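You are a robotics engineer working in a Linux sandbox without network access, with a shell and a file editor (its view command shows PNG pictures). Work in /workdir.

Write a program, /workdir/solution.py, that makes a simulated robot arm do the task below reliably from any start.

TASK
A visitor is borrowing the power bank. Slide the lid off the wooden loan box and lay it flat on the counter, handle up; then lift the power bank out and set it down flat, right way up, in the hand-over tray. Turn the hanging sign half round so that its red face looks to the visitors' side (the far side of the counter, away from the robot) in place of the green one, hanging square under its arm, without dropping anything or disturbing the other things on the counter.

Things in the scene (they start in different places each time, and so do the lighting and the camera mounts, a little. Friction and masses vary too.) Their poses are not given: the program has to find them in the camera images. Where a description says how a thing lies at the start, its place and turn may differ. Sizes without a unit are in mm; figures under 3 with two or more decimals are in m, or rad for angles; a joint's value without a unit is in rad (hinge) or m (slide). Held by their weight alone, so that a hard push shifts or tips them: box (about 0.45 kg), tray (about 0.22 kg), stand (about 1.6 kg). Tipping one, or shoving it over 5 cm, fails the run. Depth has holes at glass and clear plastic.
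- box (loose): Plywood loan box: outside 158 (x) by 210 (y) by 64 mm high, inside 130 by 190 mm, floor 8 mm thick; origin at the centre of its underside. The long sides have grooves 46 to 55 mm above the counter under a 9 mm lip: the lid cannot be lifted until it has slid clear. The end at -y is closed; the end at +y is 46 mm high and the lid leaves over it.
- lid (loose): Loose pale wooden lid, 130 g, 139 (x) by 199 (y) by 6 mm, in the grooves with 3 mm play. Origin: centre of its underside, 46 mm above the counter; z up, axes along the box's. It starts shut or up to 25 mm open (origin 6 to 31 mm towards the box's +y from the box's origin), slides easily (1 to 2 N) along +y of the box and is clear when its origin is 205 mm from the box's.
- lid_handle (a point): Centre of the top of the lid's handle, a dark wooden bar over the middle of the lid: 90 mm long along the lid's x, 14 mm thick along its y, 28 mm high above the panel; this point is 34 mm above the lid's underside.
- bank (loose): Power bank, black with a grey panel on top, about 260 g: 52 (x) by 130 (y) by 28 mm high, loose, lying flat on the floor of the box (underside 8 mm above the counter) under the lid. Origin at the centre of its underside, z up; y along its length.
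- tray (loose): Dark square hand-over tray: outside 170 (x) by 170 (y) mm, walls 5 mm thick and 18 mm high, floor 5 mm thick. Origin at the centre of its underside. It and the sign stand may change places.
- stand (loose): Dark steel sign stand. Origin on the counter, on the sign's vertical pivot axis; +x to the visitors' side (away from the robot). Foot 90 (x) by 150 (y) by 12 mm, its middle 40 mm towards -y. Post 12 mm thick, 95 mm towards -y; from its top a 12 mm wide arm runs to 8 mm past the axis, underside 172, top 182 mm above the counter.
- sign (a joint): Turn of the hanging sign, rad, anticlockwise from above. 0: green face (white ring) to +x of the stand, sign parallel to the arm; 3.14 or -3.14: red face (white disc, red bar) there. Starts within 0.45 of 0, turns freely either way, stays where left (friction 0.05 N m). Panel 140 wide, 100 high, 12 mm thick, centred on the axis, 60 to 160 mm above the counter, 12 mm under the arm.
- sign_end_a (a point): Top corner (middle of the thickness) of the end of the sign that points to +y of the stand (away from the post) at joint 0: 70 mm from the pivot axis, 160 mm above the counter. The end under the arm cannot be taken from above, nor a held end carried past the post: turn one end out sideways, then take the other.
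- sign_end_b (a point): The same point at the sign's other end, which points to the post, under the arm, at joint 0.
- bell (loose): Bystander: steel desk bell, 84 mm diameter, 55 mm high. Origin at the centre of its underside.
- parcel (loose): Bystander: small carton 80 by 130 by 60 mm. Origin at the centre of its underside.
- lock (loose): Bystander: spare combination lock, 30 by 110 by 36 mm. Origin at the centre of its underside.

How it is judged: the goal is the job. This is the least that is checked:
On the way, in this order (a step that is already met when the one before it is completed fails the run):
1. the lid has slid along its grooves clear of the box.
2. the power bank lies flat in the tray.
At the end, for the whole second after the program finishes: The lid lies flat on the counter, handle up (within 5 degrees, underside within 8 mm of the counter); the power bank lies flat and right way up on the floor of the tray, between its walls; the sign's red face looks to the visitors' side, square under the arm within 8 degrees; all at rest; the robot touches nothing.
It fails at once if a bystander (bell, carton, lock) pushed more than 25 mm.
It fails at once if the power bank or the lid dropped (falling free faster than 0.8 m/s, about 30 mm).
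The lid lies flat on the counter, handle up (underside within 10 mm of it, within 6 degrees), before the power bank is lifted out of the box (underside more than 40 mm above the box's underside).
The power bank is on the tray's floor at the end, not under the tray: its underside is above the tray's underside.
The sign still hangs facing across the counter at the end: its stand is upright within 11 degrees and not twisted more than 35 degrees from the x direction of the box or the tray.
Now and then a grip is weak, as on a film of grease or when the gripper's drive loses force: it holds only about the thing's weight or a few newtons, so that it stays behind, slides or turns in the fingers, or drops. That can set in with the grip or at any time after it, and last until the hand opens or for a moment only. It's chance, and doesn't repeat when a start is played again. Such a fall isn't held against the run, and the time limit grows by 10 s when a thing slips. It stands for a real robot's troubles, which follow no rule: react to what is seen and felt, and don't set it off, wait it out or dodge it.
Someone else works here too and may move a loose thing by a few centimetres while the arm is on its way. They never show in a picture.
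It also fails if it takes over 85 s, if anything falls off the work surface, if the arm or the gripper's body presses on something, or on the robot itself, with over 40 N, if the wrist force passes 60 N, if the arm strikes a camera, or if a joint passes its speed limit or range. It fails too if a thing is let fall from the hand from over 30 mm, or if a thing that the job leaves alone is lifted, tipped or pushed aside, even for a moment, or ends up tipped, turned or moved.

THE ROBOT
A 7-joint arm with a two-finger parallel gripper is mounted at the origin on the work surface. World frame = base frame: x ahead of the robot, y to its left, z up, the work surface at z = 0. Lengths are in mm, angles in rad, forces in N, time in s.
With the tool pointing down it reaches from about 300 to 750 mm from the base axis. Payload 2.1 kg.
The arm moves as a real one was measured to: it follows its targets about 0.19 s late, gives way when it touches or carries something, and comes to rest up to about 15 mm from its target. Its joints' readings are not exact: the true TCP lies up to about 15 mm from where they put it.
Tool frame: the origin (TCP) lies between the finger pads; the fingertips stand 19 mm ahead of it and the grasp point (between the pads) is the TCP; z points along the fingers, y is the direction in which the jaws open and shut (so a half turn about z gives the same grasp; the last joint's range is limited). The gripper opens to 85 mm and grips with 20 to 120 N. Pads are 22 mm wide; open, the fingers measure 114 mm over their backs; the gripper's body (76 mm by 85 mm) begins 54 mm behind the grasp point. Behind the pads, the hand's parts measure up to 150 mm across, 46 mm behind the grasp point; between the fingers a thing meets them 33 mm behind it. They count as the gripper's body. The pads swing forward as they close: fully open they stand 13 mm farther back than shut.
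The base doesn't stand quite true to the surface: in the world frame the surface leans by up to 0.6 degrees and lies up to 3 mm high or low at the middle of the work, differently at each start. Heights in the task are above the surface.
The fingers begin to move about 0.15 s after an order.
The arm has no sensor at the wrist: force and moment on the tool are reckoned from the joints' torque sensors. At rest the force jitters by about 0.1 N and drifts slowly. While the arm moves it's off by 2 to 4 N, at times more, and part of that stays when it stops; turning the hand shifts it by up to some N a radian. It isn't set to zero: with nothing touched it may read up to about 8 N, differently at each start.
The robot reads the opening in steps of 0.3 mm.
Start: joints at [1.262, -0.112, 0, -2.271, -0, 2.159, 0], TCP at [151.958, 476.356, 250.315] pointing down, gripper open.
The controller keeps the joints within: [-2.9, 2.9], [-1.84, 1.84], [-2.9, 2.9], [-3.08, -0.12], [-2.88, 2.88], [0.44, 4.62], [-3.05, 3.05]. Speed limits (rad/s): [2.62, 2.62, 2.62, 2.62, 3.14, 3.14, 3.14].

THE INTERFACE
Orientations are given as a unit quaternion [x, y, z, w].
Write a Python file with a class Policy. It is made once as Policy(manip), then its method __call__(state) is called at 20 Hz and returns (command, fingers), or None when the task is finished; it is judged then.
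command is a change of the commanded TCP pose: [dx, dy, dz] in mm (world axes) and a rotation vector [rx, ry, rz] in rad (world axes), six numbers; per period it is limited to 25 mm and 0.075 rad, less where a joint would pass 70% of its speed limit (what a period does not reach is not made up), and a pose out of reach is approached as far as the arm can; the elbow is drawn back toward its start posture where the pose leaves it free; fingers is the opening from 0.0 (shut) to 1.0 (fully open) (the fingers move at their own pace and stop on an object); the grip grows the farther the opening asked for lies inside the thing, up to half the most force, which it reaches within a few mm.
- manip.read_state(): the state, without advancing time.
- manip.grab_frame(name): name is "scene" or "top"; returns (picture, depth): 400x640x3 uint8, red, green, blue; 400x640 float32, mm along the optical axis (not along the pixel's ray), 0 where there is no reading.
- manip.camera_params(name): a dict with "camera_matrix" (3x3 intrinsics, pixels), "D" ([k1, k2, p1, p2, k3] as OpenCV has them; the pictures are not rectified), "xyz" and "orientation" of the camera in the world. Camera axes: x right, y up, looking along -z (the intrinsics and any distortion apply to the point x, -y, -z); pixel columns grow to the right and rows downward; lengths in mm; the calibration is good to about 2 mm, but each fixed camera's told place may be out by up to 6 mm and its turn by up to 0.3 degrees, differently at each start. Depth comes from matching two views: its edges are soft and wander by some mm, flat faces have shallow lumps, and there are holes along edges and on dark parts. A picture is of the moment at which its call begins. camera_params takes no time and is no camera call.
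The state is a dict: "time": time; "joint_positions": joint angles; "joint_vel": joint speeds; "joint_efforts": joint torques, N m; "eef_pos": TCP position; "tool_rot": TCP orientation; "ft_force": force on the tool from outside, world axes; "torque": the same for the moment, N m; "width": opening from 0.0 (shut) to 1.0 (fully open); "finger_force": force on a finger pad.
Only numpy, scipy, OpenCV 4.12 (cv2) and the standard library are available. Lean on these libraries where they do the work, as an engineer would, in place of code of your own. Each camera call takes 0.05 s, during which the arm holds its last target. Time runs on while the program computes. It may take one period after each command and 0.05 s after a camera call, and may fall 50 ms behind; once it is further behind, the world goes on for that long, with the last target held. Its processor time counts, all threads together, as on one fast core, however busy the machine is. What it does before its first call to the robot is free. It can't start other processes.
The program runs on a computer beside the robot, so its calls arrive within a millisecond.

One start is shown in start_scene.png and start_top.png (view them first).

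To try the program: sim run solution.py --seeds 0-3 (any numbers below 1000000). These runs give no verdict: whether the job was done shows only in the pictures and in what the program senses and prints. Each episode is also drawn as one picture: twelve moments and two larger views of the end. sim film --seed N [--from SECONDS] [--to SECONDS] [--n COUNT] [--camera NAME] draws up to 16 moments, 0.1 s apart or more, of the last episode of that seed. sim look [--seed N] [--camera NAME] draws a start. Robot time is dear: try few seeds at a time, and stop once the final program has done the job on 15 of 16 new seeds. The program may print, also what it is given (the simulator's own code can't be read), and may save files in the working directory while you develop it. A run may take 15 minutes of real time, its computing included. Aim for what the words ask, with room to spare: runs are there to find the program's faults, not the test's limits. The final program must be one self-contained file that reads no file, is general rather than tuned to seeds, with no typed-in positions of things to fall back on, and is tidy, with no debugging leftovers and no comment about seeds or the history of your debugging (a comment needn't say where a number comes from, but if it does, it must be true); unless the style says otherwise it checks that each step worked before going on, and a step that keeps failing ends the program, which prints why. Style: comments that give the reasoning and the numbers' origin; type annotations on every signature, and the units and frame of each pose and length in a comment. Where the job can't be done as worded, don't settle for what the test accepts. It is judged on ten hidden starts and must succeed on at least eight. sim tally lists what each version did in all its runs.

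View /workdir/start_scene.png

View /workdir/start_top.png

```bash
cd /workdir; ls -la; sim --help; sim run --help; sim look --help; sim film --help; nproc; python3 -V
```

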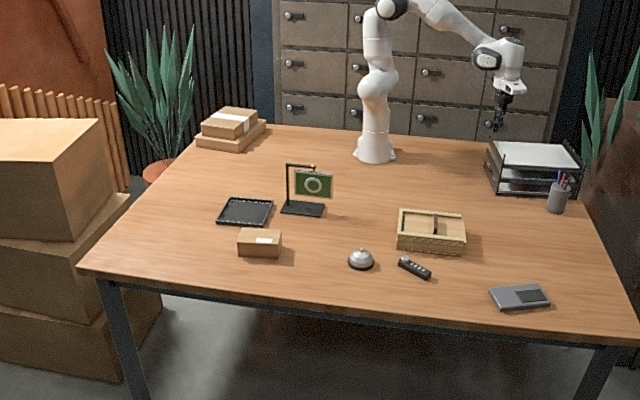

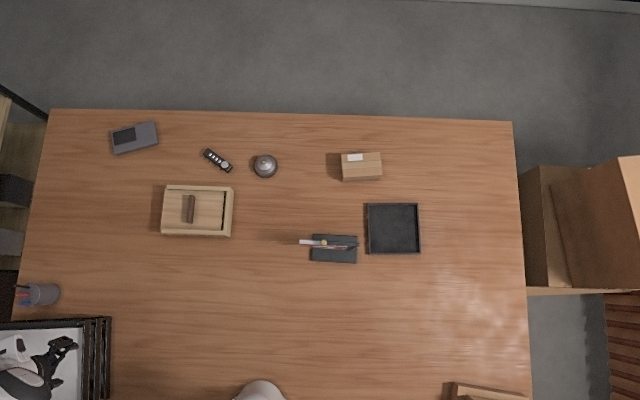

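```text
total 736
drwxr-xr-x  3 agent agent   4096 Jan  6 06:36 .
drwxr-xr-x 23 root  root    4096 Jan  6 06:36 ..
drwxr-xr-x  2 agent agent   4096 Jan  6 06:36 pics
-rw-r--r--  1 agent agent 428399 Jan  1  1970 start_scene.png
-rw-r--r--  1 agent agent 310193 Jan  1  1970 start_top.png
usage: sim [-h] {run,look,film,tally} ...

positional arguments:
  {run,look,film,tally}

options:
  -h, --help            show this help message and exit
usage: sim run [-h] [--seeds SEEDS] [--film] program

positional arguments:
  program

options:
  -h, --help     show this help message and exit
  --seeds SEEDS
  --film
usage: sim look [-h] [--seed SEED] [--camera CAMERA]

options:
  -h, --help       show this help message and exit
  --seed SEED
  --camera CAMERA
usage: sim film [-h] [--seed SEED] [--from START] [--to STOP] [--n N]
                [--camera CAMERA]

options:
  -h, --help       show this help message and exit
  --seed SEED
  --from START
  --to STOP
  --n N
  --camera CAMERA
4
Python 3.13.15
```

```bash
cd /workdir; mkdir -p data; cat > collect.py <<'E'
import numpy as np, pickle, time
class Policy:
    def __init__(s, manip):
        s.m=manip
    def __call__(s, st):
        d={'state':st}
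        for n in ('scene','top'):
            d[n]=[s.m.grab_frame(n) for _ in range(3)]
            d[n+'_p']=s.m.camera_params(n)
        print(st, d['scene_p'], d['top_p'])
        pickle.dump(d,open('/workdir/data/start_%d.pkl'%time.time_ns(),'wb'))
        return None
E
time sim run collect.py --seeds 0-7; ls data pics; sim tally
```

```text
seed 0: ran (1.6 s)
  peaks (forces smoothed over 0.04 s; joint_speed as a share of its limit): {'wrist_N': 0.04, 'joint_speed': 0.0}
  printed:
    {'time': 0.0, 'joint_positions': array([ 1.26199687e+00, -1.12106944e-01, -2.22483678e-05, -2.27021103e+00,
           -2.70880236e-07,  2.15929179e+00,  5.95382219e-06]), 'joint_vel': array([-1.05038439e-03, -6.17385670e-04, -8.20943427e-04,  9.38563928e-05,
            5.58370628e-04,  1.55014773e-03,  2.81861841e-04]), 'joint_efforts': array([  0.54368505, -27.51607159,   0.48821317,  22.7670693 ,
             0.88356738,   2.07547329,  -0.05284139]), 'eef_pos': array([152.06250719, 476.64270862, 250.84361883]), 'tool_rot': array([ 8.07446973e-01,  5.89939855e-01,  4.78834151e-04, -3.51253565e-04]), 'ft_force': array([ 1.52575885,  1.06539407, -1.66543034]), 'torque': array([ 0.13596629, -0.33551698, -0.09060518]), 'finger_force': 0.0, 'width': 0.9993442622950818} {'camera_matrix': array([[506.64869116,   0.        , 318.19586892],
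           [  0.        , 506.64869116, 199.2212299 ],
           [  0.        ,   0.        ,   1.        ]]), 'D': array([-0.14188117,  0.        ,  0.        ,  0.        ,  0.        ]), 'xyz': array([1988.77364029,  114.23670322, 1010.61630756]), 'orientation': array([0.3123312 , 0.367228  , 0.67592987, 0.55741513])} {'camera_matrix': array([[371.62926813,   0.        , 310.00082197],
           [  0.        , 371.62926813, 197.33236123],
           [  0.        ,   0.        ,   1.        ]]), 'D': array([-0.05288741,  0.        ,  0.        ,  0.        ,  0.        ]), 'xyz': array([ 378.6438342 , -153.7122631 , 1240.88054461]), 'orientation': array([-0.07688882,  0.07330935,  0.71220938, -0.69388157])}
seed 1: ran (1.6 s)
  peaks (forces smoothed over 0.04 s; joint_speed as a share of its limit): {'wrist_N': 0.07, 'joint_speed': 0.0}
  printed:
    {'time': 0.0, 'joint_positions': array([ 1.26200064e+00, -1.12096821e-01,  6.08575599e-07, -2.27021171e+00,
            9.40139877e-07,  2.15930567e+00, -1.80294399e-06]), 'joint_vel': array([-0.00074761, -0.0006    ,  0.00102606,  0.00049671,  0.00063702,
            0.00076609,  0.00035529]), 'joint_efforts': array([ 5.66595843e-03, -2.66983869e+01, -1.94770365e-02,  2.36659207e+01,
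            6.81583201e-01,  2.75546846e+00, -5.26363147e-02]), 'eef_pos': array([152.05065653, 476.64913453, 250.83947129]), 'tool_rot': array([ 8.07437071e-01,  5.89953407e-01,  4.80531672e-04, -3.51541309e-04]), 'ft_force': array([-0.35718217, -2.34689831, -0.46537157]), 'torque': array([-0.09205593,  0.02106063, -0.08153903]), 'finger_force': 0.0, 'width': 0.9993442622950818} {'camera_matrix': array([[506.64869116,   0.        , 318.19586892],
           [  0.        , 506.64869116, 199.2212299 ],
           [  0.        ,   0.        ,   1.        ]]), 'D': array([-0.14188117,  0.        ,  0.        ,  0.        ,  0.        ]), 'xyz': array([1999.35421128,   98.97146699,  956.66801949]), 'orientation': array([0.32074692, 0.37257036, 0.66593656, 0.56110715])} {'camera_matrix': array([[371.62926813,   0.        , 310.00082197],
           [  0.        , 371.62926813, 197.33236123],
           [  0.        ,   0.        ,   1.        ]]), 'D': array([-0.05288741,  0.        ,  0.        ,  0.        ,  0.        ]), 'xyz': array([ 371.36300302, -135.54203764, 1261.19953315]), 'orientation': array([-0.07662102,  0.07344528,  0.71729534, -0.68863808])}
seed 2: ran (1.6 s)
  peaks (forces smoothed over 0.04 s; joint_speed as a share of its limit): {'wrist_N': 0.04, 'joint_speed': 0.0}
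  printed:
    {'time': 0.0, 'joint_positions': array([ 1.26200587e+00, -1.12104851e-01, -3.42899194e-05, -2.27021205e+00,
           -3.25215289e-06,  2.15930392e+00,  7.99181875e-07]), 'joint_vel': array([ 0.00064953,  0.00014877,  0.00066648, -0.00073965,  0.00051595,
            0.0007387 ,  0.00087504]), 'joint_efforts': array([-1.70844820e-01, -2.77498229e+01, -2.44473614e-01,  2.33631184e+01,
            5.63052434e-01,  2.45507186e+00, -2.46906854e-02]), 'eef_pos': array([152.06508256, 476.64460189, 250.84318199]), 'tool_rot': array([ 8.07445839e-01,  5.89941403e-01,  4.82813270e-04, -3.53455812e-04]), 'ft_force': array([-0.13076972,  0.20019097, -1.78350253]), 'torque': array([0.0471748 , 0.12807827, 0.00706959]), 'finger_force': 0.0, 'width': 0.9993442622950818} {'camera_matrix': array([[506.64869116,   0.        , 318.19586892],
           [  0.        , 506.64869116, 199.2212299 ],
           [  0.        ,   0.        ,   1.        ]]), 'D': array([-0.14188117,  0.        ,  0.        ,  0.        ,  0.        ]), 'xyz': array([2006.15098147,  119.11573688,  996.19482261]), 'orientation': array([0.30457109, 0.37484826, 0.67083498, 0.56276608])} {'camera_matrix': array([[371.62926813,   0.        , 310.00082197],
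           [  0.        , 371.62926813, 197.33236123],
           [  0.        ,   0.        ,   1.        ]]), 'D': array([-0.05288741,  0.        ,  0.        ,  0.        ,  0.        ]), 'xyz': array([ 370.12900609, -128.04816703, 1263.67948365]), 'orientation': array([-0.07483382,  0.07955089,  0.73830633, -0.66556391])}
seed 3: ran (1.6 s)
  peaks (forces smoothed over 0.04 s; joint_speed as a share of its limit): {'wrist_N': 0.04, 'joint_speed': 0.0}
  printed:
    {'time': 0.0, 'joint_positions': array([ 1.26200200e+00, -1.12104787e-01, -9.94621804e-05, -2.27021292e+00,
            6.19996471e-06,  2.15929848e+00,  2.09464573e-06]), 'joint_vel': array([ 5.45787512e-05,  8.40683616e-04,  2.72458461e-04,  1.40766480e-04,
            2.42805410e-04, -6.02095469e-04, -3.25633838e-04]), 'joint_efforts': array([  0.55785792, -25.82452215,   0.46239143,  21.3124218 ,
             0.73388446,   1.93805137,   0.02833342]), 'eef_pos': array([152.09516581, 476.63313242, 250.84227185]), 'tool_rot': array([ 8.07468015e-01,  5.89911053e-01,  4.75777929e-04, -3.57675910e-04]), 'ft_force': array([0.90760384, 0.87806471, 1.80694177]), 'torque': array([ 0.1173378 , -0.09712926, -0.02175489]), 'finger_force': 0.0, 'width': 0.9993442622950818} {'camera_matrix': array([[506.64869116,   0.        , 318.19586892],
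           [  0.        , 506.64869116, 199.2212299 ],
           [  0.        ,   0.        ,   1.        ]]), 'D': array([-0.14188117,  0.        ,  0.        ,  0.        ,  0.        ]), 'xyz': array([1997.20233768,  107.69671171, 1005.96628947]), 'orientation': array([0.30456683, 0.36953356, 0.67352828, 0.56306628])} {'camera_matrix': array([[371.62926813,   0.        , 310.00082197],
           [  0.        , 371.62926813, 197.33236123],
           [  0.        ,   0.        ,   1.        ]]), 'D': array([-0.05288741,  0.        ,  0.        ,  0.        ,  0.        ]), 'xyz': array([ 372.84545658, -139.71201025, 1260.83520576]), 'orientation': array([ 0.07304504, -0.06536763, -0.69582722,  0.71148857])}
seed 4: ran (1.6 s)
  peaks (forces smoothed over 0.04 s; joint_speed as a share of its limit): {'wrist_N': 0.04, 'joint_speed': 0.0}
  printed:
    {'time': 0.0, 'joint_positions': array([ 1.26200165e+00, -1.12096363e-01, -6.25910204e-06, -2.27020553e+00,
            1.69661029e-06,  2.15930313e+00, -6.23523391e-06]), 'joint_vel': array([-1.41165723e-04, -5.88186856e-04, -4.83166588e-04,  1.02005065e-04,
            2.04646322e-04,  1.33499055e-04, -3.10312384e-05]), 'joint_efforts': array([ -1.37097818, -27.02792334,  -1.45296007,  23.72906032,
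             0.06018314,   2.96710855,  -0.2492876 ]), 'eef_pos': array([152.05379339, 476.65002796, 250.84182323]), 'tool_rot': array([ 8.07437601e-01,  5.89952680e-01,  4.81405225e-04, -3.53041293e-04]), 'ft_force': array([-3.25875244, -1.07463635, -0.52468185]), 'torque': array([-0.12171667,  0.49384076, -0.18589628]), 'finger_force': 0.0, 'width': 0.9993442622950818} {'camera_matrix': array([[506.64869116,   0.        , 318.19586892],
           [  0.        , 506.64869116, 199.2212299 ],
           [  0.        ,   0.        ,   1.        ]]), 'D': array([-0.14188117,  0.        ,  0.        ,  0.        ,  0.        ]), 'xyz': array([2010.52038509,  137.40625917,  987.75354432]), 'orientation': array([0.31405281, 0.38032589, 0.66523841, 0.56051843])} {'camera_matrix': array([[371.62926813,   0.        , 310.00082197],
           [  0.        , 371.62926813, 197.33236123],
           [  0.        ,   0.        ,   1.        ]]), 'D': array([-0.05288741,  0.        ,  0.        ,  0.        ,  0.        ]), 'xyz': array([ 369.41464931, -147.10366237, 1267.13340864]), 'orientation': array([ 0.07776275, -0.07476868, -0.67180005,  0.73283511])}
seed 5: ran (1.6 s)
  peaks (forces smoothed over 0.04 s; joint_speed as a share of its limit): {'wrist_N': 0.04, 'joint_speed': 0.0}
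  printed:
    {'time': 0.0, 'joint_positions': array([ 1.26200245e+00, -1.12109583e-01, -2.24297873e-05, -2.27021850e+00,
            2.47013204e-06,  2.15929342e+00, -7.30977743e-06]), 'joint_vel': array([-0.00044902, -0.00118642,  0.00034578,  0.00011474,  0.0004194 ,
           -0.00124285, -0.00117846]), 'joint_efforts': array([ -0.35259338, -27.37103353,  -0.42982627,  23.25973023,
             0.72711438,   2.73069756,   0.22142191]), 'eef_pos': array([152.05876848, 476.64139691, 250.84169278]), 'tool_rot': array([ 8.07441919e-01,  5.89946775e-01,  4.76864789e-04, -3.51236768e-04]), 'ft_force': array([-0.53290437, -0.97051386, -0.47060553]), 'torque': array([-0.26334414,  0.06780034,  0.16716379]), 'finger_force': 0.0, 'width': 0.9993442622950818} {'camera_matrix': array([[506.64869116,   0.        , 318.19586892],
           [  0.        , 506.64869116, 199.2212299 ],
           [  0.        ,   0.        ,   1.        ]]), 'D': array([-0.14188117,  0.        ,  0.        ,  0.        ,  0.        ]), 'xyz': array([1995.10944434,   99.11970167,  993.58305309]), 'orientation': array([0.3174262 , 0.36754951, 0.67955652, 0.54986444])} {'camera_matrix': array([[371.62926813,   0.        , 310.00082197],
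           [  0.        , 371.62926813, 197.33236123],
           [  0.        ,   0.        ,   1.        ]]), 'D': array([-0.05288741,  0.        ,  0.        ,  0.        ,  0.        ]), 'xyz': array([ 371.10789072, -135.13048277, 1249.60018817]), 'orientation': array([-0.07394072,  0.07372851,  0.73996957, -0.6644862 ])}
seed 6: ran (1.6 s)
  peaks (forces smoothed over 0.04 s; joint_speed as a share of its limit): {'wrist_N': 0.03, 'joint_speed': 0.0}
  printed:
    {'time': 0.0, 'joint_positions': array([ 1.26199658e+00, -1.12103339e-01, -1.67061534e-07, -2.27021160e+00,
           -4.54577630e-06,  2.15930797e+00, -7.71514348e-07]), 'joint_vel': array([ 1.35054185e-04, -8.59420469e-04, -6.81529412e-04,  1.03022889e-04,
           -2.04630925e-06, -9.90040247e-05,  2.05357909e-04]), 'joint_efforts': array([ -0.6142426 , -26.42406547,  -0.72721268,  21.86412253,
             0.67121137,   1.86499934,   0.21284079]), 'eef_pos': array([152.05419475, 476.64924601, 250.84298601]), 'tool_rot': array([ 8.07437902e-01,  5.89952265e-01,  4.85457702e-04, -3.52366076e-04]), 'ft_force': array([0.21480427, 2.01035462, 0.06942523]), 'torque': array([ 0.29357936, -0.03664021,  0.22689035]), 'finger_force': 0.0, 'width': 0.9993442622950818} {'camera_matrix': array([[506.64869116,   0.        , 318.19586892],
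           [  0.        , 506.64869116, 199.2212299 ],
           [  0.        ,   0.        ,   1.        ]]), 'D': array([-0.14188117,  0.        ,  0.        ,  0.        ,  0.        ]), 'xyz': array([1997.35741306,  112.32698337,  992.30884244]), 'orientation': array([0.31366822, 0.37082907, 0.67075891, 0.56051809])} {'camera_matrix': array([[371.62926813,   0.        , 310.00082197],
           [  0.        , 371.62926813, 197.33236123],
           [  0.        ,   0.        ,   1.        ]]), 'D': array([-0.05288741,  0.        ,  0.        ,  0.        ,  0.        ]), 'xyz': array([ 406.98674382, -152.57038357, 1256.63579432]), 'orientation': array([ 0.06677167, -0.06728598, -0.69941449,  0.70840208])}
seed 7: ran (1.6 s)
  peaks (forces smoothed over 0.04 s; joint_speed as a share of its limit): {'wrist_N': 0.04, 'joint_speed': 0.0}
  printed:
    {'time': 0.0, 'joint_positions': array([ 1.26199774e+00, -1.12106580e-01, -5.28078692e-05, -2.27022067e+00,
            1.64196606e-06,  2.15929358e+00, -8.40299492e-07]), 'joint_vel': array([ 3.69220611e-05,  7.85634345e-05,  8.74856035e-04, -4.18786028e-04,
            5.49847418e-04,  2.16896982e-04, -2.32843768e-04]), 'joint_efforts': array([  0.57945535, -27.03673421,   0.32472286,  23.0827604 ,
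             0.76759549,   2.49386348,   0.04243239]), 'eef_pos': array([152.07493864, 476.63509879, 250.83921975]), 'tool_rot': array([ 8.07453987e-01,  5.89930260e-01,  4.74045617e-04, -3.50844299e-04]), 'ft_force': array([ 0.53935562, -1.30080913, -0.07804693]), 'torque': array([-0.16031372, -0.05980932,  0.01682409]), 'finger_force': 0.0, 'width': 0.9993442622950818} {'camera_matrix': array([[506.64869116,   0.        , 318.19586892],
           [  0.        , 506.64869116, 199.2212299 ],
           [  0.        ,   0.        ,   1.        ]]), 'D': array([-0.14188117,  0.        ,  0.        ,  0.        ,  0.        ]), 'xyz': array([1978.28205082,   94.77614705,  977.45816344]), 'orientation': array([0.30880921, 0.3753513 , 0.66490278, 0.56714422])} {'camera_matrix': array([[371.62926813,   0.        , 310.00082197],
           [  0.        , 371.62926813, 197.33236123],
           [  0.        ,   0.        ,   1.        ]]), 'D': array([-0.05288741,  0.        ,  0.        ,  0.        ,  0.        ]), 'xyz': array([ 351.894767  , -155.75713766, 1243.40827237]), 'orientation': array([ 0.08615124, -0.07713168, -0.66373851,  0.73897217])}
8 run
data:
start_1799217441767118397.pkl
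start_1799217441844062417.pkl
start_1799217441846893534.pkl
start_1799217441908076346.pkl
start_1799217454784677988.pkl
start_1799217454830419523.pkl
start_1799217455042808885.pkl
start_1799217455666214334.pkl

pics:
version 1, collect.py: 8 runs, on seeds 0-7; peak wrist force 0 N, highest fall 0 mm, largest shift of a thing to be left alone 0 mm
The program as it stands hasn't run.

real	0m28.360s
user	0m0.069s
sys	0m0.008s
```

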